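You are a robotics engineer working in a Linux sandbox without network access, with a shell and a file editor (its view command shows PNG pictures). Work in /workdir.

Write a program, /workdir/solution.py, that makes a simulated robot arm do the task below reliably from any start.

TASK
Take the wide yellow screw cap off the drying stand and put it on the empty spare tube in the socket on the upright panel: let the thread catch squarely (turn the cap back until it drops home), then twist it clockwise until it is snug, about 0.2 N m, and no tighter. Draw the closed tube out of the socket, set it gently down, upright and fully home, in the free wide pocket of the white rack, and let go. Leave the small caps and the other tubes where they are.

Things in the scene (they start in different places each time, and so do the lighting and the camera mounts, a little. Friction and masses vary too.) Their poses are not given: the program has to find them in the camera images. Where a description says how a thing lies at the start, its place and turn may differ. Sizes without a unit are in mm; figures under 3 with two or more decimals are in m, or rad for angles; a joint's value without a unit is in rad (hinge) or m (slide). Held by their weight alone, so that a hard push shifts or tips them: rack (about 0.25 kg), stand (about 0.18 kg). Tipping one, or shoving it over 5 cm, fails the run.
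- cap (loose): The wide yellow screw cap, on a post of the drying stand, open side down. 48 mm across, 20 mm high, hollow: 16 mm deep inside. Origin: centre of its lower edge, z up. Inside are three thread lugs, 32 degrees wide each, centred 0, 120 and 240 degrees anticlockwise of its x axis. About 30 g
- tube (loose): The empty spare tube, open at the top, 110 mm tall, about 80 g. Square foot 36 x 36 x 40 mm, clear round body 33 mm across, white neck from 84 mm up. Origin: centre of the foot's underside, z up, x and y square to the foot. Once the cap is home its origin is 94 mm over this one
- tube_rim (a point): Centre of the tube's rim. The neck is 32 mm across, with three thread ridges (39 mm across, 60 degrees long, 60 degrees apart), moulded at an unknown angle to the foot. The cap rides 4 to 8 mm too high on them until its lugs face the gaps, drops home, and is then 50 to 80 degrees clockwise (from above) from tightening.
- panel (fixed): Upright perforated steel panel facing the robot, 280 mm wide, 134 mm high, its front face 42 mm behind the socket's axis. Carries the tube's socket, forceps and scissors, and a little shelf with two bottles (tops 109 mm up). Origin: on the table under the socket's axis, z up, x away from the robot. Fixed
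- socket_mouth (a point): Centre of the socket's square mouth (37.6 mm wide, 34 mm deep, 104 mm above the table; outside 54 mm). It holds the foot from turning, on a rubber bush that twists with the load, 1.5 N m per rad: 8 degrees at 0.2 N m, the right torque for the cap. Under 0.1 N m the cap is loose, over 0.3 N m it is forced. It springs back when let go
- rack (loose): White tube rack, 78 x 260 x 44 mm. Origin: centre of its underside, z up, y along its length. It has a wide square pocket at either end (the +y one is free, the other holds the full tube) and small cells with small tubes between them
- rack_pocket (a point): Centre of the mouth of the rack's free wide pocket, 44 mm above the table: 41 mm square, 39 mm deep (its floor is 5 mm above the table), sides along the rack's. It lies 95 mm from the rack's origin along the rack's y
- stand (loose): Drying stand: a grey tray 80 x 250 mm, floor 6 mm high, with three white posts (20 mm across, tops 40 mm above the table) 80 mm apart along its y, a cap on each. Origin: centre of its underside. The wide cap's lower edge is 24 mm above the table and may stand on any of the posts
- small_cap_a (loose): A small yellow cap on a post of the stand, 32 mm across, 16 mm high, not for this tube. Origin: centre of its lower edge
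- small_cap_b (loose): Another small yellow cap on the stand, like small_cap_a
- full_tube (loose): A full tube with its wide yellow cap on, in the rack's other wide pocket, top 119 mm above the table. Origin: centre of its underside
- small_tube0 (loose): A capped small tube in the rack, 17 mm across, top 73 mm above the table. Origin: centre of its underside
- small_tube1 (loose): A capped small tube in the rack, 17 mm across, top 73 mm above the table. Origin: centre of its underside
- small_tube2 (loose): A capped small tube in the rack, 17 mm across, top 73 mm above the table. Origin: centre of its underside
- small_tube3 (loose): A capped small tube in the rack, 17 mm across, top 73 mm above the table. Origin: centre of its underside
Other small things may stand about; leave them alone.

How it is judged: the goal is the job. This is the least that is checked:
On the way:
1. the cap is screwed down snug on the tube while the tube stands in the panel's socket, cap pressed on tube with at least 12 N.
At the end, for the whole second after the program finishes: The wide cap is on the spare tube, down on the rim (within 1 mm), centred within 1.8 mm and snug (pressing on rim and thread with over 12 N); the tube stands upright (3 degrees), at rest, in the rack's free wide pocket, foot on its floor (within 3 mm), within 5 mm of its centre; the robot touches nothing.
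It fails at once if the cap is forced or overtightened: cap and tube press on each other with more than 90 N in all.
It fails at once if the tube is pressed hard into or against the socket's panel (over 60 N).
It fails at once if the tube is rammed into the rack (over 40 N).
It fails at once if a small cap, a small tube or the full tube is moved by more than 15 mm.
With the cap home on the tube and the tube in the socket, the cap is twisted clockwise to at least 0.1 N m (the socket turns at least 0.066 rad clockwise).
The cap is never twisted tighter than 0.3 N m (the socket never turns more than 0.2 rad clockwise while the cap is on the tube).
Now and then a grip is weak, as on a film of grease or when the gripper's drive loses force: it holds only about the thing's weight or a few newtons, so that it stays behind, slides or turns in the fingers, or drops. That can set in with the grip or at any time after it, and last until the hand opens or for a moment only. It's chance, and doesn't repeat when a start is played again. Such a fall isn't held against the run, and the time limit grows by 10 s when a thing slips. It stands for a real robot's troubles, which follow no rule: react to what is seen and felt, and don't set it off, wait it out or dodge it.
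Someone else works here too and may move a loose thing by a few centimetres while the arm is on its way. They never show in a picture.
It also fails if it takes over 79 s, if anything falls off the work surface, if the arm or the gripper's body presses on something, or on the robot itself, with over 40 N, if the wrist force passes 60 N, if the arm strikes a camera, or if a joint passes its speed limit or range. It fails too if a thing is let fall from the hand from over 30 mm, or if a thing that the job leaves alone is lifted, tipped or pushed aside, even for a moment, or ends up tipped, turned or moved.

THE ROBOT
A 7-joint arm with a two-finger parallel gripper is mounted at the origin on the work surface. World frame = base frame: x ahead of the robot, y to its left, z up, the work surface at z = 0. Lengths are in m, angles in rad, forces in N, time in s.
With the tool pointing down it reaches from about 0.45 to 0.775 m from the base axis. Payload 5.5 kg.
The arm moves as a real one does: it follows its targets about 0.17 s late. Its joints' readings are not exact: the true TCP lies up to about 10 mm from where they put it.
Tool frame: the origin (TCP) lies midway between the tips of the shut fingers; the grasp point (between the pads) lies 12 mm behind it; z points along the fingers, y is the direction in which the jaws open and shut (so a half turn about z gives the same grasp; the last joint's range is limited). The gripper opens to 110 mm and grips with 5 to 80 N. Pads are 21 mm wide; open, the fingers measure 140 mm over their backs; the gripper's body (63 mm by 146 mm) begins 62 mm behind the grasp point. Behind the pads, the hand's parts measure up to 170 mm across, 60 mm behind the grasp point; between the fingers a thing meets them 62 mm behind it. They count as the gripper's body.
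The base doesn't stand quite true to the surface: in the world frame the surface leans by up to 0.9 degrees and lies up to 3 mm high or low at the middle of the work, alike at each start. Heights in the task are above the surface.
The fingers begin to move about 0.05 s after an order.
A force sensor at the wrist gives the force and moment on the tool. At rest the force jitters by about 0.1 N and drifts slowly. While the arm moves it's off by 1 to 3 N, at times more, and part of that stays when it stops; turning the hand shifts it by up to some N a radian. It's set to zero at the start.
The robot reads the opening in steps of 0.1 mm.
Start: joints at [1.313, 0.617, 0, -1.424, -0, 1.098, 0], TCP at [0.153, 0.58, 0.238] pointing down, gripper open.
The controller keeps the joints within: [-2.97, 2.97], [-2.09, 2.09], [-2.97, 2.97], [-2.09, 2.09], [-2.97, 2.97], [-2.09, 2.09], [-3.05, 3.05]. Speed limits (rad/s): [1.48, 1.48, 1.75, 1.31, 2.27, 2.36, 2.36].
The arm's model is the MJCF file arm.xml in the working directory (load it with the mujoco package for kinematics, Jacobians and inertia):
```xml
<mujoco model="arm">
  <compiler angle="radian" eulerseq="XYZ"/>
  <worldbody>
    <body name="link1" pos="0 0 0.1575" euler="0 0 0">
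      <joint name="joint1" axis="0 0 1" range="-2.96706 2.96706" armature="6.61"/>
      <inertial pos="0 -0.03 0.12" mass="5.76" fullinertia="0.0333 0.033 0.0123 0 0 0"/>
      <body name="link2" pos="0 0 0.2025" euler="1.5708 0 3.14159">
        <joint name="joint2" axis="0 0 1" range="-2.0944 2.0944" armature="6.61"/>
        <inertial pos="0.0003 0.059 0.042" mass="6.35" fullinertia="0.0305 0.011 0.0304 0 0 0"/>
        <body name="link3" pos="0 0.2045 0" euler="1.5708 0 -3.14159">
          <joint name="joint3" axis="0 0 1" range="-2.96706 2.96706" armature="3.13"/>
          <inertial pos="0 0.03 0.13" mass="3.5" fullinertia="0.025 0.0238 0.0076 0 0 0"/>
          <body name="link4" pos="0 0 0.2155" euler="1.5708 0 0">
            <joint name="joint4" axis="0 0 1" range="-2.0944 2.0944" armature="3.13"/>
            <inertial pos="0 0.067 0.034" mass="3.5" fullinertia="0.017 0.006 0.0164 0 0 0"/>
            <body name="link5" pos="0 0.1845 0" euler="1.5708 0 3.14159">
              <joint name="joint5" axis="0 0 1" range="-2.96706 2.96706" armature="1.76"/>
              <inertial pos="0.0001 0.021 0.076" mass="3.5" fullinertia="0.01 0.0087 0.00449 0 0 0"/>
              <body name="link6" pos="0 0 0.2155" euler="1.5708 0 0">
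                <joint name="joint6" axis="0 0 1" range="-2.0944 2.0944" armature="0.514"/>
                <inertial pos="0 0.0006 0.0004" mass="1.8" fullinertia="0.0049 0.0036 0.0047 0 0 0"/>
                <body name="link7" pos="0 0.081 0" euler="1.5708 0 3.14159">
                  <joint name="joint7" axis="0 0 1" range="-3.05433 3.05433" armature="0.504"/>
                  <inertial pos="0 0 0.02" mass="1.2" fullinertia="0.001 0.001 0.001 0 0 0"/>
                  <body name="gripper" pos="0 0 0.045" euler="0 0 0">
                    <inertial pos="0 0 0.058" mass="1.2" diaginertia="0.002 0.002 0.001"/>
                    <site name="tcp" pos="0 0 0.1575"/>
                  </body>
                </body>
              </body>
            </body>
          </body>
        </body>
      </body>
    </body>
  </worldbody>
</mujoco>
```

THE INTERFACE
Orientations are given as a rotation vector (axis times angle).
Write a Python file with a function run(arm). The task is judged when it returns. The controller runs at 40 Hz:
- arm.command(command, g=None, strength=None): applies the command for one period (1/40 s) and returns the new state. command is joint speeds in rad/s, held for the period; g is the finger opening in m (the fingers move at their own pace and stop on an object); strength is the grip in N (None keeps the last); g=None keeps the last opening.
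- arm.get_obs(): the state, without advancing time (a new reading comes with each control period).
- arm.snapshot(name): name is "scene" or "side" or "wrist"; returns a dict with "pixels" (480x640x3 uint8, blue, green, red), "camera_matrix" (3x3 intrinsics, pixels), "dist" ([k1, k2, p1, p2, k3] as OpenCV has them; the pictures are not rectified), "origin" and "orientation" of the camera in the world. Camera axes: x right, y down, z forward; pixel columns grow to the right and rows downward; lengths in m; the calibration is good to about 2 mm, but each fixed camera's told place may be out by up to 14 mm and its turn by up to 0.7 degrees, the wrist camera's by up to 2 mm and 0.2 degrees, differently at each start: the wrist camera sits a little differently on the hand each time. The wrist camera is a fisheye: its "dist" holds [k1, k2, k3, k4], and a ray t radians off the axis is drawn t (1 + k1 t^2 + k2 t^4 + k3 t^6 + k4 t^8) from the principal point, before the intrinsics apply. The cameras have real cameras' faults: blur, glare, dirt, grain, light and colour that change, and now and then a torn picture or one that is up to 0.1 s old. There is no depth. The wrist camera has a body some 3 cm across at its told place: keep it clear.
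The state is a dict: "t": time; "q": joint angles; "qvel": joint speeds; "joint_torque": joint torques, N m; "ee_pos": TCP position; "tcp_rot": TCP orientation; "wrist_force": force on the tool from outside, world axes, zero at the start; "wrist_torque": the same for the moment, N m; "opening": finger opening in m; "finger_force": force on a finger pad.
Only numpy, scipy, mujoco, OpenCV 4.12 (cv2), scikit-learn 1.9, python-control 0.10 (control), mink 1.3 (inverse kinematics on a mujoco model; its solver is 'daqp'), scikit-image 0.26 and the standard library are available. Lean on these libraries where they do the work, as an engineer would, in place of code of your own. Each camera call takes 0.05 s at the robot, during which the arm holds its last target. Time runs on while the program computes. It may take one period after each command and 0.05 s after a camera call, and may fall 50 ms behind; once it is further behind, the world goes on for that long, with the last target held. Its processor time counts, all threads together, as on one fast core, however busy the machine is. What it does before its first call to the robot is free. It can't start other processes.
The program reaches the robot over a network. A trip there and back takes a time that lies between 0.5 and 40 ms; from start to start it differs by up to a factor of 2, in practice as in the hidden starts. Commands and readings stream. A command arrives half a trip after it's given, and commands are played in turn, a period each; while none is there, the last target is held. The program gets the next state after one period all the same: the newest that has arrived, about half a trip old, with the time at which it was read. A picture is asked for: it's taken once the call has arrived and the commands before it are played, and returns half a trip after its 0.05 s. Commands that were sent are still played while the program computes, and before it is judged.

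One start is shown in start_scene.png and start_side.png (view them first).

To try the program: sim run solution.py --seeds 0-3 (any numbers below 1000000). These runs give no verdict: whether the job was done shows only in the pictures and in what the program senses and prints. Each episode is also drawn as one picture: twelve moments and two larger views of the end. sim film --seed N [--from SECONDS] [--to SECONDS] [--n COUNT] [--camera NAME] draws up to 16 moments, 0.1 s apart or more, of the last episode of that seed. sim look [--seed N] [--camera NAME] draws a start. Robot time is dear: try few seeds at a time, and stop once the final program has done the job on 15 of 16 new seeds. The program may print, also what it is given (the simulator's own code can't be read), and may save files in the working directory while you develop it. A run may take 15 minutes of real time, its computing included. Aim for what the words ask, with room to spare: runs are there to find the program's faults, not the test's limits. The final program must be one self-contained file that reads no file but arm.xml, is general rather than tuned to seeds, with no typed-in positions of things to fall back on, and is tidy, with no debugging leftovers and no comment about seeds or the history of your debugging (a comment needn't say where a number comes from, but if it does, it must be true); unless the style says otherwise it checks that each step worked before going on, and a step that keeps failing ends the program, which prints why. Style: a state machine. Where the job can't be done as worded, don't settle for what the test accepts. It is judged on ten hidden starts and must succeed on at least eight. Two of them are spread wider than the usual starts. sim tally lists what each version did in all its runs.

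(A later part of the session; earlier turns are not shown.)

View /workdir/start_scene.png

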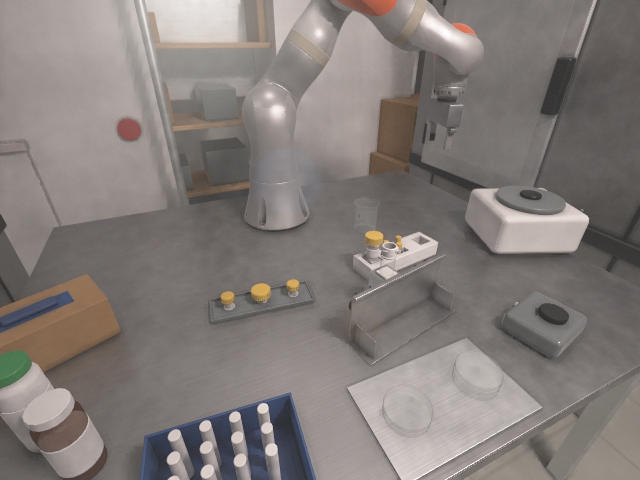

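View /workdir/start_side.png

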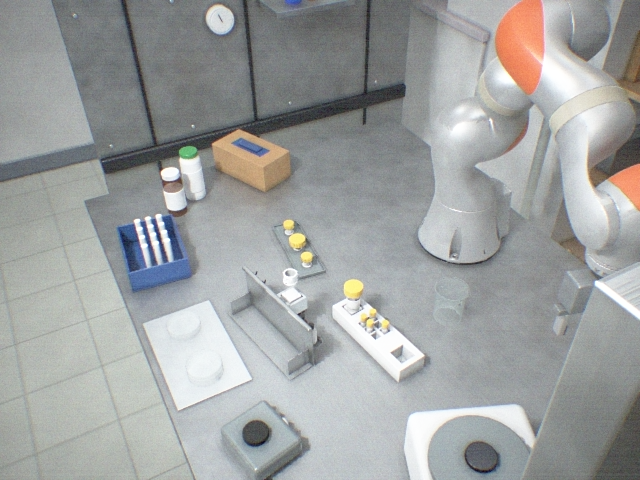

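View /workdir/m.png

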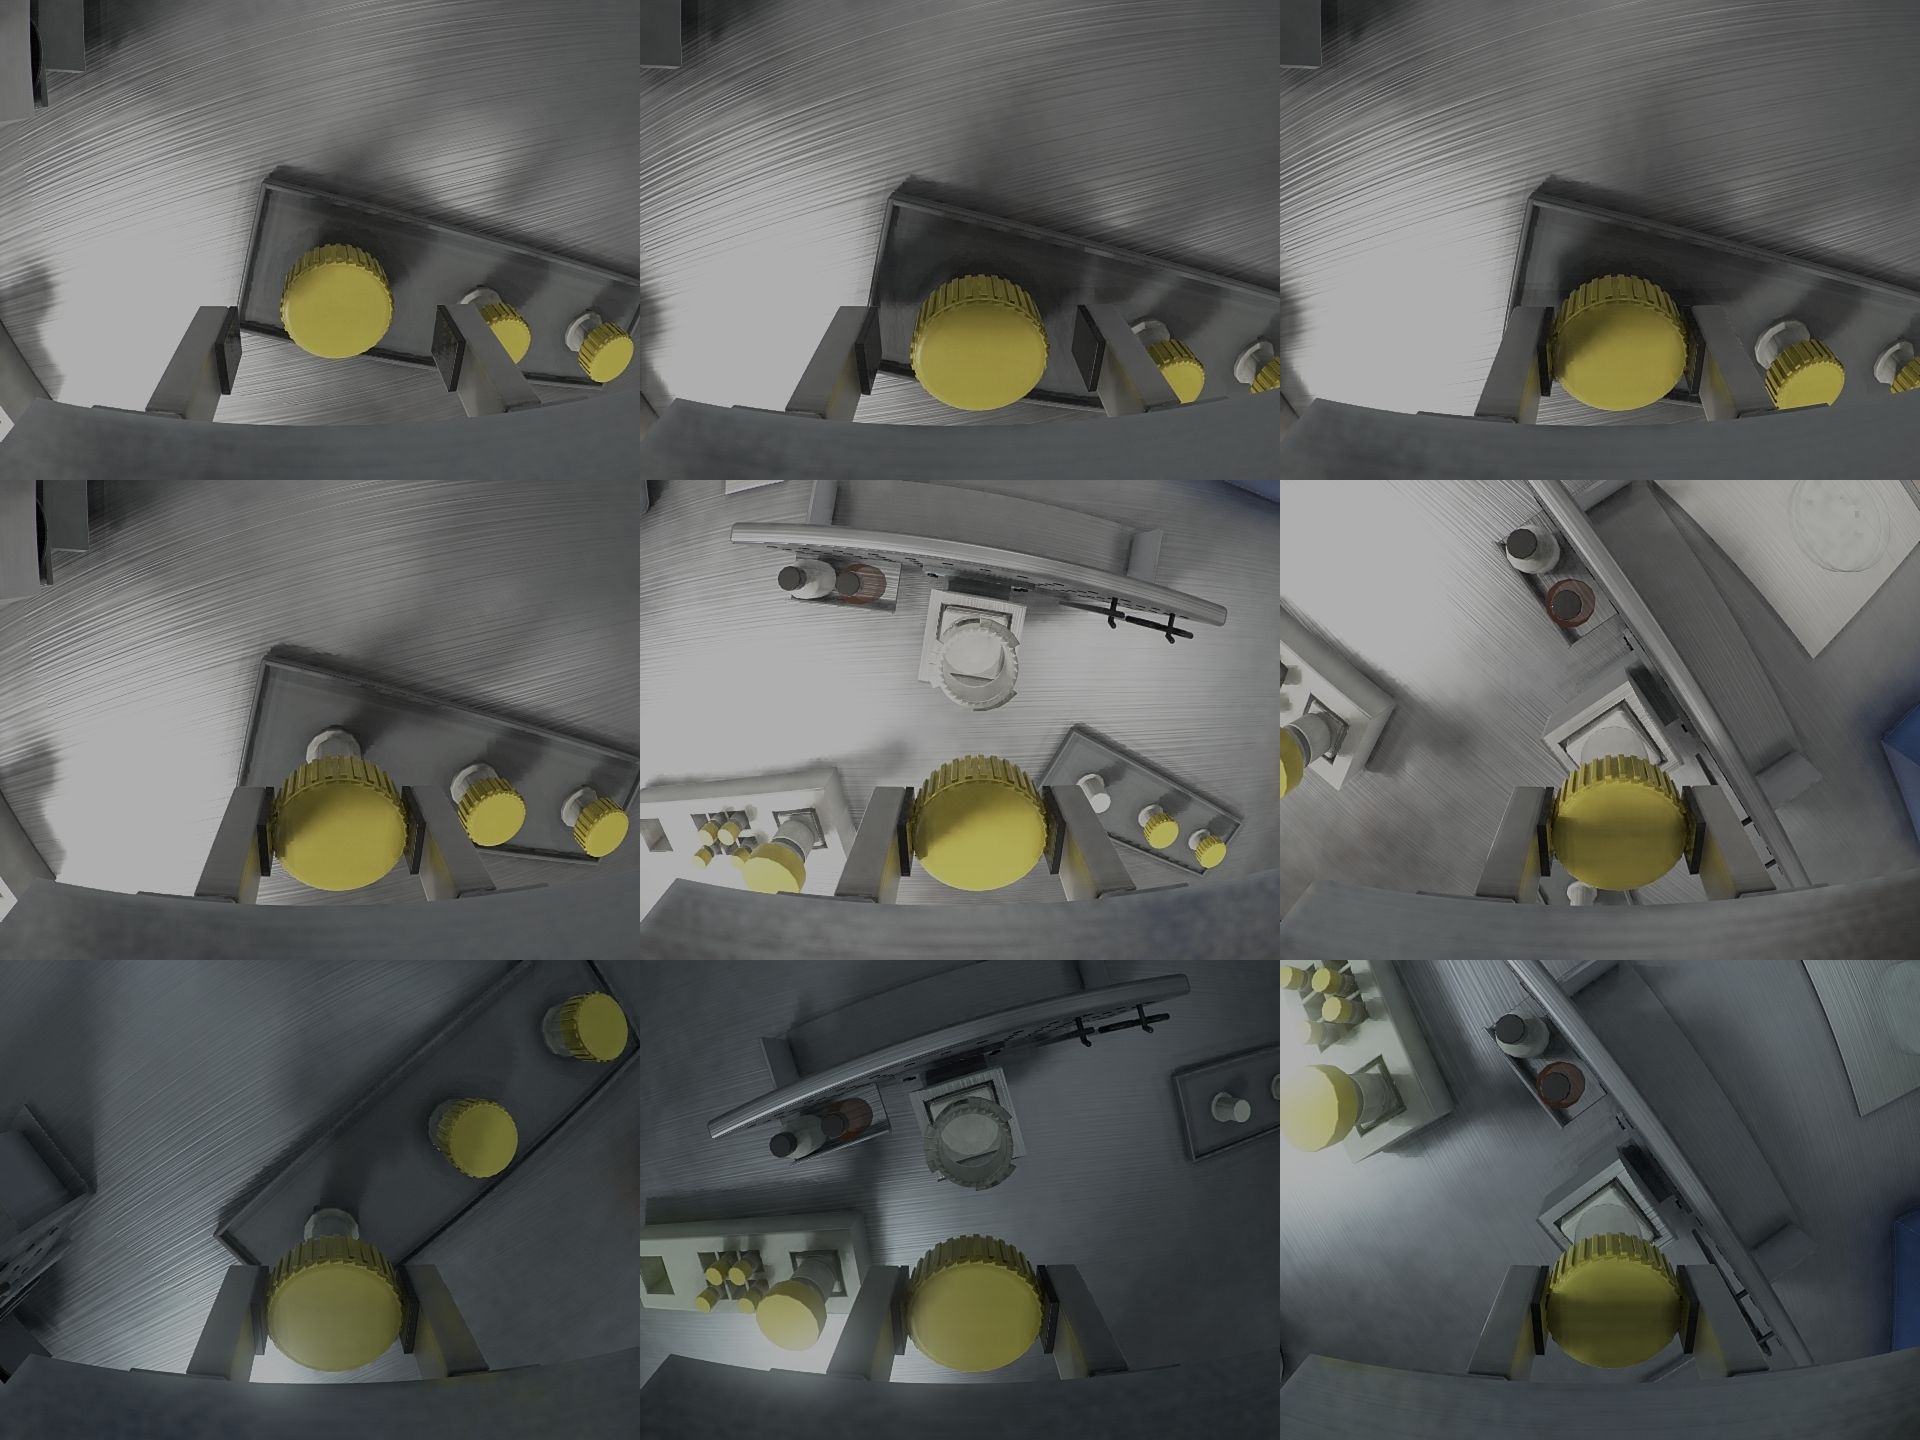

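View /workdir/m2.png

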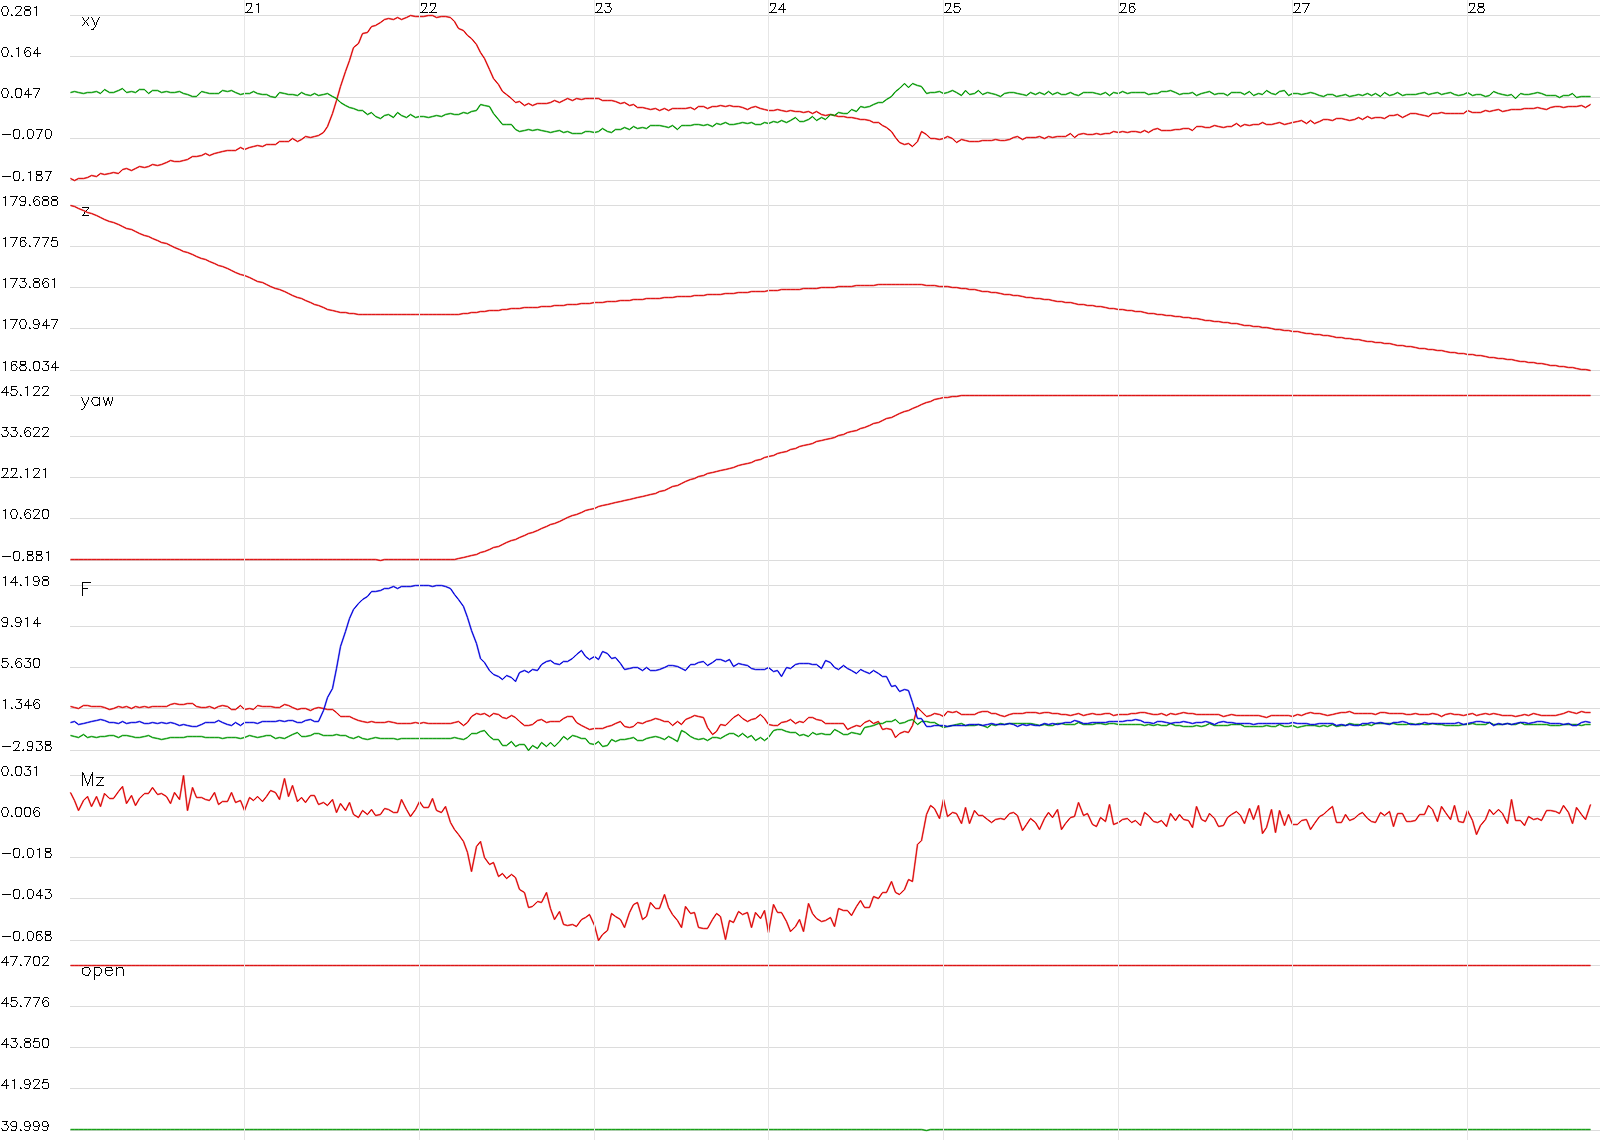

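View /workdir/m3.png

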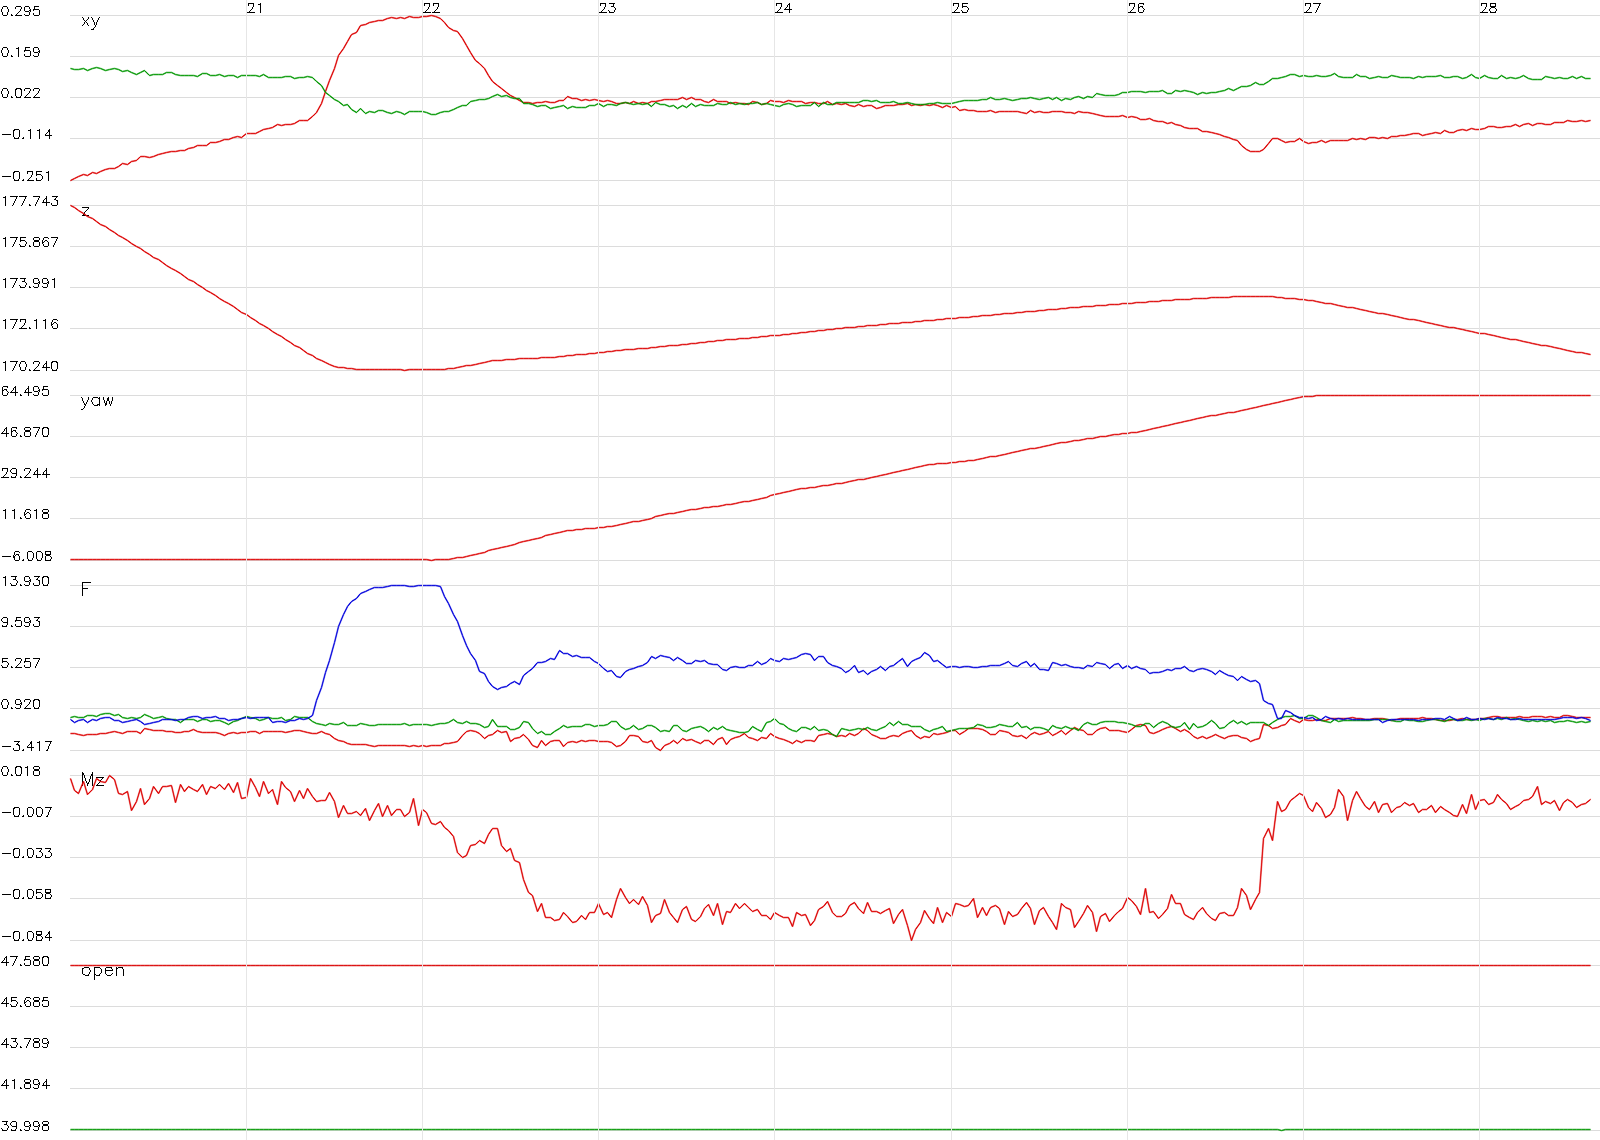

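```bash
cd /workdir; python - <<'E'
s=open('part_vis.py').read()
s=s.replace("HAND_ROW = 385          # the gripper's body fills the wrist picture below this row\n","HAND_ROW = 405          # the gripper's body fills the wrist picture below this row, and a bit more at the sides\n")
s=s.replace("""        u, v = self.project(points).T
        inside = (u > 6) & (u < self.pixels.shape[1] - 7) & (v > 6) & (v < HAND_ROW)
        return inside & ~hidden(points, self.eye, self.blockers)
""","""        return self.in_frame(self.project(points)) & ~hidden(points, self.eye, self.blockers)
""")
s=s.replace("    def sees(self","""    def in_frame(self, uv):
        off_centre = np.abs(uv[..., 0] / self.K[0, 2] - 1)
        return (off_centre < 0.98) & (uv[..., 1] > 6) & (uv[..., 1] < HAND_ROW - 30 * off_centre ** 2)

    def sees(self""")
s=s.replace("g *= (uv[..., 0] > 0) & (uv[..., 0] < view.pixels.shape[1]) & (uv[..., 1] > 0) & (uv[..., 1] < HAND_ROW)","g *= view.in_frame(uv)")
s=s.replace("def __init__(self, shot, tcp, tool, blockers, mount):","def __init__(self, shot, tcp, blockers, mount):").replace("self.tcp, self.tool = tcp, tool","self.tcp = tcp").replace("self.tool @ self.mount","self.tcp.R @ self.mount")
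open('part_vis.py','w').write(s)

s=open('part_robot.py').read()
s=s.replace("""        self.rest_readings = []
        self.zero = np.zeros(6)
""","""        self.holding = False
        self.zero = np.zeros(6)         # the force sensor's reading without contact ...
        self.side_drift = np.zeros(3)   # ... a part of which turns with the hand
        self.twist_drift = 0.0          # ... and its twist per radian of yaw
""")
s=s.replace("""g=self.opening, strength=self.strength)
""","""g=self.opening, strength=self.strength)
        if self.holding and self.obs["opening"] < 0.042:
            self.holding = False
            raise Slipped("the fingers have closed on nothing")
""")
s=s.replace("""            self.step(spline(s))
        self.p, self.yaw = np.array(p), yaw
""","""            radius, angle, z, self.yaw = start + s * (goal - start)
            self.p = rot_z(angle) @ (radius, 0, z)
            self.step(spline(s))
""")
s=s[:s.index("    def raw_wrench")]+'''    @property
    def up(self):
        return self.lean[:, 2]

    def raw_wrench(self):
        return np.r_[self.obs["wrist_force"], self.obs["wrist_torque"]]

    def wrench(self):
        """Force and moment from contacts since the last tare."""
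        drift = np.r_[rot_z(self.true_yaw) @ self.side_drift, 0, 0, self.twist_drift * self.true_yaw]
        return self.raw_wrench() - drift - self.zero

    def mean_wrench(self, periods=6):
        readings = []
        for _ in range(periods):
            self.step(self.q)
            readings.append(self.wrench())
        return np.mean(readings, 0)

    def tare(self):
        self.settle()
        self.zero = self.zero + self.mean_wrench()

    def learn_drift(self, yaws, wrenches):
        """Fits how the sensor's zero shifts with yaw, from readings without contact."""
        self.twist_drift = np.polyfit(yaws, wrenches[:, 5], 1)[0]
        side = np.polyfit(np.exp(1j * yaws), wrenches[:, 0] + 1j * wrenches[:, 1], 1)[0]
        self.side_drift = np.array([side.real, side.imag, 0])

    def give_way(self, force):
        """One period's sideways step that relieves a side load."""
        side = force[:3] - self.up * (force[:3] @ self.up)
        size = np.linalg.norm(side) + 1e-9
        return side / size * min(max(size - 1.5, 0) * 0.5 * MM, 4 * MM) * DT

    def press(self, load, yaw):
        """One period of bearing down with `load` newtons while heading for a yaw."""
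        force = self.wrench()
        rise = np.clip((force[2] - load) * 0.3 * MM, -3 * MM, 5 * MM) * DT
        self.servo(self.p + rise * self.up + self.give_way(force), yaw)

    def lower(self, lowest, speed=9 * MM, touch=1.8):
        """Lowers the hand until it touches (True) or the TCP has sunk to the height `lowest` (False)."""
        while (force := self.wrench())[2] < touch:
            if self.tcp.p[2] < lowest:
                return False
            self.servo(self.p - speed * DT * self.up + self.give_way(force), self.yaw)
        self.servo(self.p + self.up * (self.tcp.p[2] - self.p[2]), self.yaw)
        for _ in range(10):
            self.press(BEARING, self.yaw)
        return True

    def grip(self):
        """Closes the fingers; True if they have stopped on something as wide as the cap."""
        self.opening = 0.03
        self.wait(0.45)
        self.holding = 0.044 < self.obs["opening"] < 0.052
        return self.holding

    def release(self):
        self.holding = False
        self.opening = JAW_OPEN
        self.wait(0.35)

    def look(self, settle=True):
        if settle:
            self.settle()
            self.wait(0.1)              # a picture may be this old
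        shot = self.arm.snapshot("wrist")
        self.obs = self.arm.get_obs()
        tcp, reach = self.tcp, self.obs["opening"] / 2 + 0.008
        fingers = [(*tcp((x, y, 0))[:2], 0.0085, tcp.p[2] - 0.001, tcp.p[2] + 0.08)
                   for x in (-0.005, 0.005) for y in (-reach, reach)]
        return View(shot, tcp, fingers, self.mount)


'''
s=s.replace("elbow up\n","elbow up\nJAW_OPEN = 0.072\nBEARING = 2.5                       # N with which a held thing is kept down on its seat\n")
open('part_robot.py','w').write(s)
s=open('part_head.py').read()
s=s.replace('''def rot_z''','''class Slipped(Exception):
    """The held thing has left the fingers or shifted in them."""


def rot_z''')
open('part_head.py','w').write(s)
E
cat > part_job.py <<'E'
# --------------------------------------------------------------------- job

RIM_HEIGHT = 0.180      # over the table
CAP_DEPTH = 0.016       # rim to the cap's lower edge, when home
FOOT_DROP = 0.094       # the cap's lower edge to the foot's underside
POST_SEAT = 0.024       # height of the cap's lower edge on the stand
POCKET_MOUTH, POCKET_FLOOR = 0.044, 0.005
CLEAR = 0.150           # above this there is only the spare tube
SNUG = 0.2              # N m
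BUSH = 1.5              # N m per rad
SURVEY = (35 * DEG, 0.0, -35 * DEG)
MAX_VISITS = 5


class Job:
    """The state machine: each state is a method that returns the next state, or None when done."""

    def __init__(self, arm):
        self.robot = Robot(arm)
        self.overviews = []
        self.rim = self.table = self.rack = None
        self.cap = None         # where the cap was last seen, out of the hand
        self.held = None        # the cap's lower edge in the tool frame
        self.foot = None        # the tube's foot in the tool frame
        self.snug = False

    def run(self):
        state, visits, note = self.find_tube, {}, ""
        while state:
            name = state.__name__
            visits[name] = visits.get(name, 0) + 1
            if visits[name] > MAX_VISITS:
                print(f"Giving up: {name} keeps failing. Last trouble: {self.trouble}")
                return
            print(f"{self.robot.obs['t']:5.1f} s  {name}")
            try:
                state = state()
            except Slipped as slip:
                state = self.retry(self.recover, slip)
            except Trouble as trouble:
                print(f"Giving up in {name}: {trouble}")
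                return
        print(f"{self.robot.obs['t']:5.1f} s  done")

    def retry(self, state, reason):
        self.trouble = reason
        print(f"         {reason}")
        return state

    # ---- helpers

    def height(self, p):
        return self.table.inv()(p)[2]

    def at_height(self, p, height):
        return p + self.robot.up * (height - self.height(p))

    def overview(self, angle):
        self.robot.opening = 0.0
        self.robot.move(rot_z(angle) @ (0.57, 0, 0.40), angle)
        self.overviews.append(self.robot.look())
        return self.overviews[-1]

    def travel(self, p, yaw, hanging=0.0):
        """Goes to p over everything; `hanging` is how far a held thing reaches below the TCP."""
        robot = self.robot
        top = CLEAR if self.snug and robot.holding else RIM_HEIGHT + 0.02
        safe = top + hanging
        if self.height(robot.p) < safe - 0.01:
            robot.move(self.at_height(robot.p, safe))
        robot.move(self.at_height(p, max(safe, self.height(p))), yaw)
        if self.height(p) < safe:
            robot.move(p)

    def clearance(self, p, yaw):
        """Room between the open hand at this pose and the panel, its load and the full tube."""
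        things = [self.rim((0.047, y, -0.046)) for y in np.linspace(-0.14, 0.14, 29)]
        things += [self.rim((0.0, y, -0.071)) for y in np.linspace(0.04, 0.12, 9)]
        things += [self.rim((x, y, 0 if not self.snug else -0.076)) for x in (-0.027, 0.027) for y in (-0.027, 0, 0.027)]
        if self.rack:
            things += [self.rack((0.024 * np.cos(a), 0.024 * np.sin(a) - 0.19, 0.075)) for a in np.arange(8) * np.pi / 4]
        local = Pose(p, self.robot.orientation(yaw)).inv()(things)
        parts = (((-0.012, -0.052, -1), (0.012, 0.052, 0)),         # fingers
                 ((-0.035, -0.087, -1), (0.035, 0.087, -0.070)),    # body
                 ((-0.100, -0.030, -1), (0, 0.030, -0.115)))        # camera
        return min(np.linalg.norm(local - np.clip(local, low, high), axis=1).min() for low, high in parts)

    def best_yaw(self, p, yaws):
        """Of some yaws, one with room for the hand and the last joint near its middle."""
        yaws = [yaw for yaw in yaws if self.robot.reaches(p, yaw)]
        if not yaws:
            raise Trouble(f"{np.round(p, 3)} is out of reach")
        return max(yaws, key=lambda yaw: min(self.clearance(p, yaw), 0.025) - 0.003 * abs(yaw - azimuth(p)))

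    def cap_near(self, view, p, within):
        caps = [cap for cap in find_caps(view, self.table)
                if np.linalg.norm((cap.p - p)[:2]) < within and abs(cap.p[2] - p[2]) < 0.03]
        return min(caps, key=lambda cap: np.linalg.norm(cap.p - p), default=None)

    def check_hold(self, view, tolerance=1.5 * MM):
        """Looks at the cap in the fingers and raises Slipped if it is not where it was."""
        guess = Pose(view.tcp(self.held), self.robot.lean)
        cap, agree = refine([view], CAP, guess, [0.005, 0.005, 0.005, *FIXED], (8, 4, 2))
        shift = np.linalg.norm(cap.p - guess.p)
        print("   hold", (cap.p - guess.p) * 1e3, agree)  # DEV
        if agree < 0.3 or shift > tolerance:
            raise Slipped("the cap has shifted in the fingers")

    def take_hold(self, cap, yaw):
        """Comes down around the cap from just above and closes the fingers."""
        robot = self.robot
        robot.move(self.at_height(cap.p, max(self.height(cap.p) + 0.001, 0.004)), yaw, speed=0.15)
        robot.settle()
        if not robot.grip():
            return False
        view = robot.look(settle=False)
        cap, agree = refine([view], CAP, cap, [0.003, 0.003, 0.002, *FIXED], (8, 4, 2))
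        self.held = view.tcp.inv()(cap.p)
        print("   held", self.held * 1e3, agree, robot.obs["opening"])  # DEV
        return agree > 0.3

    def cap_gap(self):
        """How far above home the held cap is."""
        return (self.robot.tcp(self.held) - self.rim.p) @ self.robot.up + CAP_DEPTH

    def turn_cap(self, angle):
        """One period of turning the held cap about its own axis while bearing down on it."""
        robot = self.robot
        robot.p = robot.p + (robot.orientation(robot.yaw) - robot.orientation(robot.yaw + angle)) @ self.held
        robot.press(BEARING, robot.yaw + angle)

    def lower_cap(self):
        robot = self.robot
        if not robot.lower(robot.tcp.p[2] - self.cap_gap() - 0.006):
            raise Slipped("the cap has gone past its seat without bearing on it")

    # ---- states

    def find_tube(self):
        if not self.overviews:
            self.overview(SURVEY[0])
        view = self.overview(SURVEY[1] + (0, 0, 8, -8, 14, -14)[len(self.overviews)] * DEG)
        guesses = search(view, PANEL, rot_z(azimuth(view.tcp.p)) @ (0.58, 0, RIM_HEIGHT), 0.19,
                         np.arange(-39, 40, 3) * DEG, 5)
        self.rim, agree = best_fit(view, PANEL, guesses, [0.005, 0.005, 0.01, 0.02, 0.02, 0.05])
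        print("   panel", self.rim.p, agree)  # DEV
        if agree < 0.45:
            return self.retry(self.find_tube, "the panel is not to be seen")
        return self.measure_tube

    def measure_tube(self):
        """Close views from three sides give the rim, the table's lean and the camera's offset on the hand."""
        robot = self.robot
        robot.opening = 0.11
        views, yaws, wrenches = [], azimuth(self.rim.p) + np.array([-55, 0, 55]) * DEG, []
        for yaw in yaws:
            robot.move(self.rim.p + 0.035 * UP, yaw)
            views.append(robot.look())
            wrenches.append(robot.raw_wrench())
        rim, agree = refine(views, PANEL, self.rim, [0.005, 0.005, 0.01, 0.02, 0.02, 0.05],
                            mount_spread=[0.0015, 0.0015])
        print("   rim", rim.p, rim.R[:2, 2] / DEG, rim.yaw / DEG, agree, robot.mount)  # DEV
        if agree < 0.35 or rim.R[2, 2] < np.cos(3 * DEG):
            robot.mount[:] = 0
            return self.retry(self.find_tube, "the close views of the tube do not agree")
        robot.learn_drift(yaws, np.array(wrenches))
        robot.lean = Rot.align_vectors([rim.R[:, 2]], [UP])[0].as_matrix()
        self.rim, self.table = rim, Pose(rim((0, 0, -RIM_HEIGHT)), robot.lean)
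        return self.find_cap_and_rack

    def find_cap_and_rack(self):
        """The two wide caps differ in height: one is on the stand, the other marks the rack."""
        for view in self.overviews:
            for cap in find_caps(view, self.table):
                height = self.height(cap.p)
                if abs(height - POST_SEAT) < 0.03:
                    self.cap = cap
                elif abs(height - POCKET_FLOOR - FOOT_DROP) < 0.03 and not self.rack:
                    self.rack = self.fit_rack(view, cap.p + (0, 0.19, 0), 0.15, np.arange(-48, 49, 2) * DEG)
        if self.cap and self.rack:
            return self.pick_cap
        self.overviews = []
        self.surveys = getattr(self, "surveys", 0) + 1
        self.overview((0, -35, 35, -20, 20, 0)[self.surveys] * DEG)
        return self.retry(self.find_cap_and_rack, "the cap or the rack has not been seen yet")

    def fit_rack(self, view, near, reach, yaws):
        guesses = [Pose(self.at_height(guess.p, POCKET_MOUTH), self.robot.lean @ guess.R)
                   for guess in search(view, RACK, self.at_height(near, POCKET_MOUTH), reach, yaws, 2)]
        rack, agree = best_fit(view, RACK, guesses, [0.005, 0.005, 0.004, 0.002, 0.002, 0.05])
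        print("   rack", rack.p, rack.yaw / DEG, self.height(rack.p), agree)  # DEV
        return rack if agree > 0.45 else None

    def pick_cap(self):
        robot = self.robot
        robot.opening = JAW_OPEN
        turns = np.arange(-120, 121, 15) * DEG
        yaw = self.best_yaw(self.cap.p, azimuth(self.cap.p) + turns)
        self.travel(self.cap.p + 0.11 * robot.up, yaw)
        for rise in (0.11, 0.11, 0.035, 0.035, 0.035):
            cap = self.cap_near(robot.look(), self.cap.p, 0.12)
            if cap is None:
                return self.retry(self.recover, "the cap is not where it was")
            moved = np.linalg.norm((cap.p - self.cap.p)[:2])
            print("   cap", cap.p, self.height(cap.p), moved)  # DEV
            self.cap = cap
            if moved < 0.005 and robot.p[2] - cap.p[2] < 0.05:
                break
            yaw = self.best_yaw(cap.p, azimuth(cap.p) + turns) if moved > 0.015 else yaw
            if moved > 0.015:
                robot.move(self.at_height(cap.p, self.height(robot.p)), yaw)
            robot.move(cap.p + 0.035 * robot.up, yaw)
        if not self.take_hold(self.cap, yaw):
            return self.retry(self.recover, "the fingers missed the cap")
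        robot.move(robot.p + 0.025 * robot.up)
        self.check_hold(robot.look())
        return self.offer_cap

    def offer_cap(self):
        """Brings the cap down over the neck until it bears on the thread ridges or the rim."""
        robot = self.robot
        yaw = azimuth(self.rim.p)
        above = self.rim.p - robot.orientation(yaw) @ self.held
        self.travel(above + 0.02 * robot.up, yaw)
        robot.move(above + 0.004 * robot.up)
        robot.tare()
        self.check_hold(robot.look(settle=False))
        self.lower_cap()
        print("   gap", self.cap_gap(), robot.wrench())  # DEV
        if self.cap_gap() > 0.0115:
            robot.move(robot.p + 0.02 * robot.up)
            return self.retry(self.offer_cap, "the cap has landed on the rim")
        return self.turn_back

    def turn_back(self):
        """Turns the cap anticlockwise until its lugs fall off the ridges and it drops home."""
        robot = self.robot
        if self.cap_gap() < 0.001:
            return self.tighten
        start = robot.yaw
        while robot.yaw - start < 125 * DEG:
            self.turn_cap(25 * DEG * DT)
            force = robot.wrench()
            if force[2] < 0.8:
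                riding = self.cap_gap()
                self.lower_cap()
                print("   drop", riding, self.cap_gap(), (robot.yaw - start) / DEG)  # DEV
                if riding - self.cap_gap() > 0.003 and self.cap_gap() < 0.004:
                    return self.tighten
            elif -force[5] > 0.04 + 0.016 * force[2] and self.cap_gap() < 0.004:
                print("   block", self.cap_gap(), force, (robot.yaw - start) / DEG)  # DEV
                return self.tighten     # home from the start: the lugs have met the ridges' ends
        raise Slipped("the cap has not dropped home")

    def tighten(self):
        """Turns clockwise, never aiming further than would wind the bush up to the snug torque."""
        robot = self.robot
        self.check_hold(robot.look(settle=False))
        start, twist = robot.yaw, 0.0
        deadline = robot.obs["t"] + 8
        while twist < 0.97 * SNUG:
            if start - robot.yaw > 130 * DEG or robot.obs["t"] > deadline:
                raise Slipped("the cap turns without getting tight")
            force = robot.wrench()
            twist += 0.5 * (force[5] - twist)
            aim = robot.true_yaw - (1.06 * SNUG - force[5]) / BUSH
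            self.turn_cap(max(aim - robot.yaw, -35 * DEG * DT))
        twist = robot.mean_wrench()[5]
        print(f"         snug at {twist:.3f} N m after {(start - robot.yaw) / DEG:.0f} degrees")
        print("   gap", self.cap_gap(), robot.wrench())  # DEV
        for _ in range(round((twist / BUSH + 2 * DEG) / (15 * DEG * DT))):
            self.turn_cap(15 * DEG * DT)
        robot.settle()
        print("   unwound", robot.wrench())  # DEV
        self.check_hold(robot.look(settle=False))
        if self.cap_gap() > 0.004:
            raise Slipped("the cap is tight but not home")
        self.snug = True
        return self.draw_tube

    def draw_tube(self):
        robot = self.robot
        self.foot = robot.tcp.inv() @ Pose(self.rim((0, 0, -CAP_DEPTH - FOOT_DROP)), self.rim.R)
        self.foot.p[2] = self.held[2] + FOOT_DROP
        print("   foot", self.foot.p)  # DEV
        start = robot.p[2]
        while robot.p[2] < start + 0.040:
            force = robot.wrench()
            if force[2] < -15:
                robot.move(robot.p - 0.003 * robot.up)
                return self.retry(self.draw_tube, "the tube sticks in the socket")
            robot.servo(robot.p + 0.03 * DT * robot.up + robot.give_way(force), robot.yaw)
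        self.check_hold(robot.look())
        print("   weight", robot.wrench())  # DEV
        return self.find_pocket

    def over_pocket(self, rise):
        """The hand's place and yaw that put the foot squarely `rise` above the pocket's mouth."""
        robot = self.robot
        square = robot.yaw + self.rack.yaw - Pose(robot.p, robot.orientation(robot.yaw) @ self.foot.R).yaw
        home = self.rack((0, 0, POCKET_FLOOR - POCKET_MOUTH + FOOT_DROP))
        yaws = square + np.arange(-6, 7) * np.pi / 2
        yaw = robot.yaw + (square - robot.yaw + np.pi / 4) % (np.pi / 2) - np.pi / 4
        if rise > 0.05:
            yaw = self.best_yaw(home, yaws[np.abs(yaws - azimuth(home)) < 2.6])
        return self.rack((0, 0, rise)) - robot.orientation(yaw) @ self.foot.p, yaw

    def look_at_rack(self):
        """Fits the rack afresh, as someone may have moved it; returns how far it is from where it was."""
        view = self.robot.look()
        self.check_hold(view)
        x, y, z = view.tcp(self.held)
        view.blockers += [(x, y, 0.026, z, z + 0.02), (x, y, 0.024, z - FOOT_DROP, z)]
        rack = self.fit_rack(view, self.rack.p, 0.08, self.rack.yaw + np.arange(-24, 25, 2) * DEG)
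        if rack is None:
            return None
        moved, self.rack = np.linalg.norm((rack.p - self.rack.p)[:2]), rack
        return moved

    def find_pocket(self):
        self.travel(*self.over_pocket(CLEAR - POCKET_MOUTH), FOOT_DROP)
        moved = self.look_at_rack()
        if moved is None:
            return self.retry(self.find_pocket, "the rack is not to be seen")
        if moved > 0.015:
            return self.retry(self.find_pocket, "the rack has moved")
        return self.set_down

    def set_down(self):
        robot = self.robot
        p, yaw = self.over_pocket(0.010)
        robot.move(p, yaw)
        moved = self.look_at_rack()
        if moved is None or moved > 0.004:
            return self.retry(self.find_pocket, "the rack has moved")
        robot.move(*self.over_pocket(0.004))
        robot.tare()
        mouth = self.over_pocket(0)[0][2]
        floor = mouth + POCKET_FLOOR - POCKET_MOUTH
        touched = robot.lower(mouth - 0.007) or robot.lower(floor + 0.008, 0.025, 2.5) or robot.lower(floor - 0.007)
        print("   floor", touched, robot.tcp.p[2] - floor, robot.wrench())  # DEV
        if robot.tcp.p[2] > floor + 0.005:
            robot.move(self.over_pocket(0.010)[0])
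            return self.retry(self.set_down, "the foot has caught on the pocket's edge")
        return self.let_go

    def let_go(self):
        robot = self.robot
        robot.release()
        robot.move(robot.p + 0.07 * robot.up)
        home = self.rack((0, 0, POCKET_FLOOR - POCKET_MOUTH + FOOT_DROP))
        cap = self.cap_near(robot.look(), home, 0.01)
        print("   final", cap and (cap.p - home))  # DEV
        if cap is None or abs(cap.p[2] - home[2]) > 0.008:
            return self.retry(self.recover, "the tube does not stand in the pocket")
        return None

    def recover(self):
        r = self.robot
        r.look(); r.release(); r.move(self.at_height(r.p, 0.3)); r.look()
        raise Trouble("no recovery")


def run(arm):
    Job(arm).run()
E
sh build.sh; sim run try.py --seeds 0-3
```

```text
seed 0: ran (39.03 s, 0.57 s of it while the program computed)
  peaks (forces smoothed over 0.04 s; joint_speed as a share of its limit): {'wrist_N': 12.8, 'joint_speed': 0.75}
  printed:
    LOG d/r17323772.pkl
      0.0 s  find_tube
       panel [ 0.6155 -0.0076  0.1874] 0.7368903239843866
      3.5 s  measure_tube
       rim [ 0.6142 -0.0096  0.1841] [-1.1143 -0.0467] -9.999090124814868 0.6537602598187781 [0.0007 0.0009 0.    ]
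      7.9 s  find_cap_and_rack
       rack [0.425  0.3346 0.0422] 7.882342949351722 0.04145703593051571 0.8041975334362472
      7.9 s  pick_cap
       cap [ 0.474  -0.1217  0.0271] 0.025824332356072684 0.003163514333357328
       cap [ 0.4732 -0.1223  0.0256] 0.024378399922562164 0.0009989905659964847
       held [ 0.8266 -0.2094  2.0778] 0.684313234256871 0.047702
       hold [-0.0199 -0.0012 -0.129 ] 0.6199513365524872
     13.5 s  offer_cap
       hold [-0.4336 -0.0924 -0.6016] 0.6171634310393405
       gap 0.003645413994352871 [-0.5325  0.0292  0.4343 -0.0438  0.101  -0.0047]
     17.9 s  turn_back
       drop 0.0036731200430837607 0.0036280482141040054 0.6250000000000001
       drop 0.003640116312858188 0.003639952853569061 1.2500000000000002
       drop 0.0036434874649424447 0.003641887368526298 1.8750000000000002
       drop 0.0036515128735089032 0.0036510024893646013 2.5000000000000004
       drop 0.0036646073729516646 0.0036892948669251836 3.1250000000000004
       drop 0.0037201830533701956 0.003751410057296305 4.375000000000001
       drop 0.005348027827015387 -0.0017855355418023577 47.49999999999996
     23.4 s  tighten
       hold [-0.2054 -0.0546 -0.5646] 0.6509992309271521
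             snug at 0.201 N m after 73 degrees
       gap -0.0019226898731720433 [-0.5928 -0.6152  2.5463 -0.1816  0.1757  0.206 ]
       unwound [ 0.2558  0.1284  1.6043  0.0119 -0.0449 -0.0083]
       hold [-0.2775  0.0047 -0.4349] 0.6010309624282798
     27.2 s  draw_tube
       foot [ 0.0007 -0.0001  0.0961]
       hold [-0.8303  0.067  -1.1505] 0.5929344879593011
       weight [ 0.1833  0.5087 -0.8553 -0.0056  0.002  -0.0021]
     29.0 s  find_pocket
       hold [-0.4582 -0.2298 -0.7671] 0.5896590814154419
       rack [0.4253 0.3343 0.0421] 7.682986165555897 0.041439877953614965 0.8600242150584939
     31.1 s  set_down
       hold [-0.5116 -0.1365 -0.7176] 0.532810277482432
       rack [0.4255 0.3337 0.0429] 7.67293258631241 0.04220587061920146 0.6416757098482373
       floor True -0.0011613243017185026 [ 0.0608  0.1349 -0.0891  0.0094 -0.0063 -0.0018]
     36.3 s  let_go
       final [ 0.0008  0.0001 -0.0006]
     37.7 s  done
seed 1: ran (53.99 s, 0.56 s of it while the program computed)
  peaks (forces smoothed over 0.04 s; joint_speed as a share of its limit): {'wrist_N': 15.01, 'joint_speed': 0.75}
  printed:
    LOG d/r17323766.pkl
      0.0 s  find_tube
       panel [ 0.5363 -0.0539  0.183 ] 0.9017576600663246
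      3.5 s  measure_tube
       rim [ 0.5343 -0.0565  0.1828] [-1.4103  0.2519] 11.292409148477326 0.6655517802048293 [ 0.0008 -0.001   0.    ]
      7.9 s  find_cap_and_rack
       rack [0.4271 0.273  0.0408] -1.3220456265353093 0.04208597114188236 0.9626972537353722
      7.9 s  pick_cap
       cap [ 0.5252 -0.2931  0.0296] 0.025971413098468076 0.005534265579548944
       cap [ 0.5244 -0.2935  0.0283] 0.02470959148773643 0.0008583493742563773
       held [ 1.0142 -0.0453  2.5256] 0.6427293506134649 0.047702
       hold [-0.4456  0.1028 -0.7748] 0.5468021852520468
     12.8 s  offer_cap
       hold [-0.8754 -0.1279 -1.0961] 0.5969199133748089
       gap 0.002865657390700627 [-0.1117 -0.1925 -0.1104 -0.0186  0.0039 -0.0003]
     17.4 s  turn_back
       drop 0.002914235497289284 0.0028614931634151596 0.6250000000000001
       drop 0.0028928636588714893 0.0028915850486362586 1.2500000000000002
       drop 0.002913055275539504 0.002908550279054036 1.8750000000000002
       drop 0.0029217429849509157 0.0029140869982641187 2.5000000000000004
       drop 0.002928204000154571 0.0029339640620892147 3.1250000000000004
       drop 0.0029503540695782465 0.0029401128575977757 3.7500000000000004
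       drop 0.002960110061445635 0.0029650970327370334 4.375000000000001
       drop 0.0029735992939412086 0.0029753818890044786 5.000000000000001
       drop 0.002996857859246178 0.0030015029025053947 5.625000000000001
       drop 0.0030123137869714437 0.003034146446568301 6.250000000000001
       drop 0.00305987648909742 0.0030713098084713883 6.875000000000001
       drop 0.003092025033791003 0.0031114728289794637 7.500000000000001
       drop 0.0031353439382064644 0.003156003188584916 8.125
       drop 0.0031734785389539513 0.003197500318651887 8.750000000000002
       drop 0.0032146424996383517 0.0032274306854913285 9.375000000000002
       drop 0.0032488951060721874 0.0032663710189784635 10.000000000000002
       drop 0.0032838278314385096 0.0033058775496786225 10.625
       drop 0.0033219621728340382 0.0033384102270930856 11.250000000000002
       drop 0.0033549338157902904 0.0033864346993041205 11.875000000000002
       drop 0.003405711333109653 0.003419619124256845 12.500000000000002
       drop 0.00343560272015663 0.003452851146397767 13.125
       drop 0.0034717527930856543 0.0034863027568692185 13.750000000000002
       drop 0.003507169046633075 0.0035338079648282866 14.375000000000002
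       drop 0.003552986755597086 0.0035688318330818185 15.000000000000002
       drop 0.0035875200013792408 0.0036098799422865785 15.625000000000002
       drop 0.00362523584019017 0.0036477166479632686 16.25
       drop 0.003666257773767641 0.003685471085270238 16.875
       drop 0.0036994014181210046 0.003713983446610336 17.5
       drop 0.0037291884257218827 0.0037559518227955647 18.124999999999996
       drop 0.00377788304955368 0.003800006154360677 18.749999999999996
       drop 0.0038209337952762722 0.0038338437107078537 19.374999999999996
       drop 0.0038505471895299986 0.003880996607951652 19.999999999999996
       drop 0.003892859930963822 0.0039176185598684635 20.624999999999996
       drop 0.003944202993157717 0.003947328194834546 21.249999999999993
       drop 0.003967631043217313 0.003982390728591469 21.874999999999993
       drop 0.0040041588112538894 0.004017785406944611 22.499999999999993
       drop 0.0040409300358484855 0.004072978439220136 23.124999999999993
       drop 0.0041024126337612325 0.00411810670908907 24.37499999999999
       drop 0.004144025526201939 0.0041763082827754785 24.99999999999999
       drop 0.004191567797187767 0.004212084562258437 25.62499999999999
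       drop 0.0042315545265844915 0.004253980696080423 26.24999999999999
       drop 0.004260562677086242 0.004278241360032138 26.87499999999999
       drop 0.004300100215471302 0.004337065042589877 28.124999999999986
       drop 0.00560039885975511 -0.0014402528878048187 65.62499999999994
     38.5 s  tighten
       hold [-0.1931 -0.0238 -0.3854] 0.6234719744479917
             snug at 0.199 N m after 73 degrees
       gap -0.0016609004319531155 [-0.2819 -1.1114  2.458  -0.2039  0.0933  0.1982]
       unwound [ 0.1436  0.0335  2.3579  0.0565 -0.0295 -0.0083]
       hold [-0.8487 -0.1362 -1.0667] 0.5421126650500322
     42.2 s  draw_tube
       foot [0.001  0.     0.0965]
       hold [-0.6214 -0.1457 -0.847 ] 0.5773969739954264
       weight [-0.0406 -0.2815 -0.6281 -0.0033 -0.0011  0.0014]
     44.0 s  find_pocket
       hold [-0.1869 -0.3953 -0.9156] 0.6672459501135569
       rack [0.4275 0.2723 0.0443] -1.5523329356401063 0.04561648518625102 0.9793116882501784
     46.0 s  set_down
       hold [-0.2413 -0.5048 -1.0858] 0.5818944968033963
       rack [0.4277 0.2709 0.0426] -1.6509254751357254 0.04383792151287288 0.6470183972880365
       floor True -0.0006128805569783069 [-0.1333  0.2781 -0.1581  0.0053 -0.0047 -0.0049]
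     51.3 s  let_go
       final [ 0.0009 -0.0001 -0.0008]
     52.6 s  done
seed 2: ran (34.13 s, 0.59 s of it while the program computed)
  peaks (forces smoothed over 0.04 s; joint_speed as a share of its limit): {'wrist_N': 13.17, 'joint_speed': 0.75}
  printed:
    LOG d/r17323770.pkl
      0.0 s  find_tube
       panel [0.5667 0.1062 0.1821] 0.8441533215044901
      3.5 s  measure_tube
       rim [0.5666 0.1068 0.1812] [-1.1002  0.0264] -8.262842756473514 0.7240772372971144 [-0.0001  0.0008  0.    ]
      7.9 s  find_cap_and_rack
       rack [0.5475 0.388  0.0447] -11.72694800540452 0.04402449608601781 0.8462874450296165
      7.9 s  pick_cap
       cap [ 0.4771 -0.1947  0.0263] 0.02670951935479636 0.0010264069358996224
       cap [ 0.4763 -0.1949  0.025 ] 0.02539878712573012 0.0008331740220453442
       held [0.6577 0.0073 1.7113] 0.6328554028450895 0.04758
       hold [ 0.0957 -0.0303  0.0414] 0.5142843219865315
     13.1 s  offer_cap
       hold [-0.3325 -0.0209 -0.4887] 0.5473261616412871
       gap -0.001289258771644694 [ 0.3545  0.0978  0.1469  0.0047  0.0019 -0.0067]
     18.3 s  turn_back
     18.3 s  tighten
       hold [-0.4697 -0.0371 -0.7999] 0.5683008817986216
             snug at 0.202 N m after 88 degrees
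       gap -0.0014701586135307462 [-0.123  -0.5159  2.3517 -0.0847 -0.0253  0.2065]
       unwound [ 0.1241 -0.1082  2.089   0.0344 -0.0698 -0.0053]
       hold [-0.2422  0.4544 -0.524 ] 0.5206775400890494
     22.6 s  draw_tube
       foot [ 0.0007 -0.0001  0.0957]
       hold [-0.2852  0.4124 -0.5852] 0.3819100665922749
       weight [ 0.0685  0.0176 -0.7314 -0.0071 -0.0041  0.0025]
     24.3 s  find_pocket
       hold [-0.3253 -0.1894 -0.6919] 0.515825501927856
       rack [0.5473 0.3857 0.0422] -11.73591980082764 0.04149313105911292 0.7949697408125688
     26.2 s  set_down
       hold [-0.333  -0.1334 -0.6014] 0.5191950307075001
       rack [0.5477 0.3862 0.044 ] -11.926806354055048 0.043273388286217705 0.6579263652702955
       floor True -0.001691833892256453 [ 0.0162 -0.0237  0.2094 -0.0051  0.0061  0.0041]
     31.4 s  let_go
       final [ 0.0006  0.0003 -0.0019]
     32.7 s  done
seed 3: ran (42.03 s, 0.57 s of it while the program computed)
  peaks (forces smoothed over 0.04 s; joint_speed as a share of its limit): {'wrist_N': 12.31, 'joint_speed': 0.75}
  printed:
    LOG d/r17323767.pkl
      0.0 s  find_tube
       panel [0.5657 0.0158 0.1871] 0.7797891246305746
      3.5 s  measure_tube
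       rim [0.5627 0.0146 0.1836] [-0.668   0.0913] 2.827021833892002 0.7555297237315913 [0.0018 0.0003 0.    ]
      7.9 s  find_cap_and_rack
       rack [0.4229 0.4521 0.0445] -8.467448197663527 0.04331370775150687 0.942733322154463
      7.9 s  pick_cap
       cap [ 0.3645 -0.3314  0.0278] 0.02603855978334912 0.0003639756649729738
       cap [ 0.3636 -0.3314  0.0263] 0.024550329705003728 0.0008903032753341682
       held [ 0.8564 -0.058   2.1643] 0.7099567508968924 0.04758
       hold [ 0.0192 -0.0116 -0.0426] 0.7003634719301195
     13.3 s  offer_cap
       hold [-0.3348 -0.279  -0.983 ] 0.6720719405446234
       gap 0.0014138705054720334 [-0.2669 -0.223   0.8917 -0.0388  0.0993  0.0068]
     18.6 s  turn_back
       drop 0.0014508752283188993 0.0014123062932779994 0.6250000000000001
       drop 0.001426925455113373 0.0014221896536925193 1.2500000000000002
       drop 0.00145271062963203 0.0014470931555546473 2.5000000000000004
       drop 0.0014565732719210925 0.0014491457695229304 3.1250000000000004
       drop 0.001471382774576856 0.0014716570552531678 3.7500000000000004
       drop 0.0014969259091656157 0.0015175234488716098 4.375000000000001
       drop 0.0015325673025592054 0.001557802648397522 5.000000000000001
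       drop 0.0015899688569739993 0.0016203018368560924 6.250000000000001
       drop 0.005320982574153067 -0.0018707683610551355 82.49999999999993
     26.3 s  tighten
       hold [ 0.1641 -0.2272 -0.4974] 0.6839820180667636
             snug at 0.204 N m after 74 degrees
       gap -0.002134757444741942 [-1.0121 -0.6848  2.4119 -0.2473  0.2237  0.2119]
       unwound [-0.5293  0.0032  2.5172 -0.1289  0.0786 -0.0159]
       hold [-0.1969 -0.3721 -0.575 ] 0.7266487975272817
     30.1 s  draw_tube
       foot [0.0002 0.0001 0.0962]
       hold [-0.0992 -0.302  -0.5104] 0.7128920752144575
       weight [-0.2496  0.0828 -0.8072  0.0036  0.0064  0.0044]
     31.9 s  find_pocket
       hold [-0.2144 -0.316  -0.4902] 0.7070346068497937
       rack [0.4225 0.4519 0.0415] -8.63961283663433 0.0402514775131212 0.9212363639012309
     34.2 s  set_down
       hold [-0.1244 -0.3251 -0.3381] 0.7495472832280763
       rack [0.4228 0.451  0.0413] -8.638820023333485 0.04008431606129969 0.7714841787481235
       floor True 0.00021735102042023946 [-0.0818  0.0094  0.0807  0.0066  0.0083 -0.0029]
     39.3 s  let_go
       final [0.0003 0.     0.0001]
     40.6 s  done
seed 0 drawn, picture: /workdir/pics/film_13_0.png
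seed 1 drawn, picture: /workdir/pics/film_13_1.png
seed 2 drawn, picture: /workdir/pics/film_13_2.png
seed 3 drawn, picture: /workdir/pics/film_13_3.png
4 run
```

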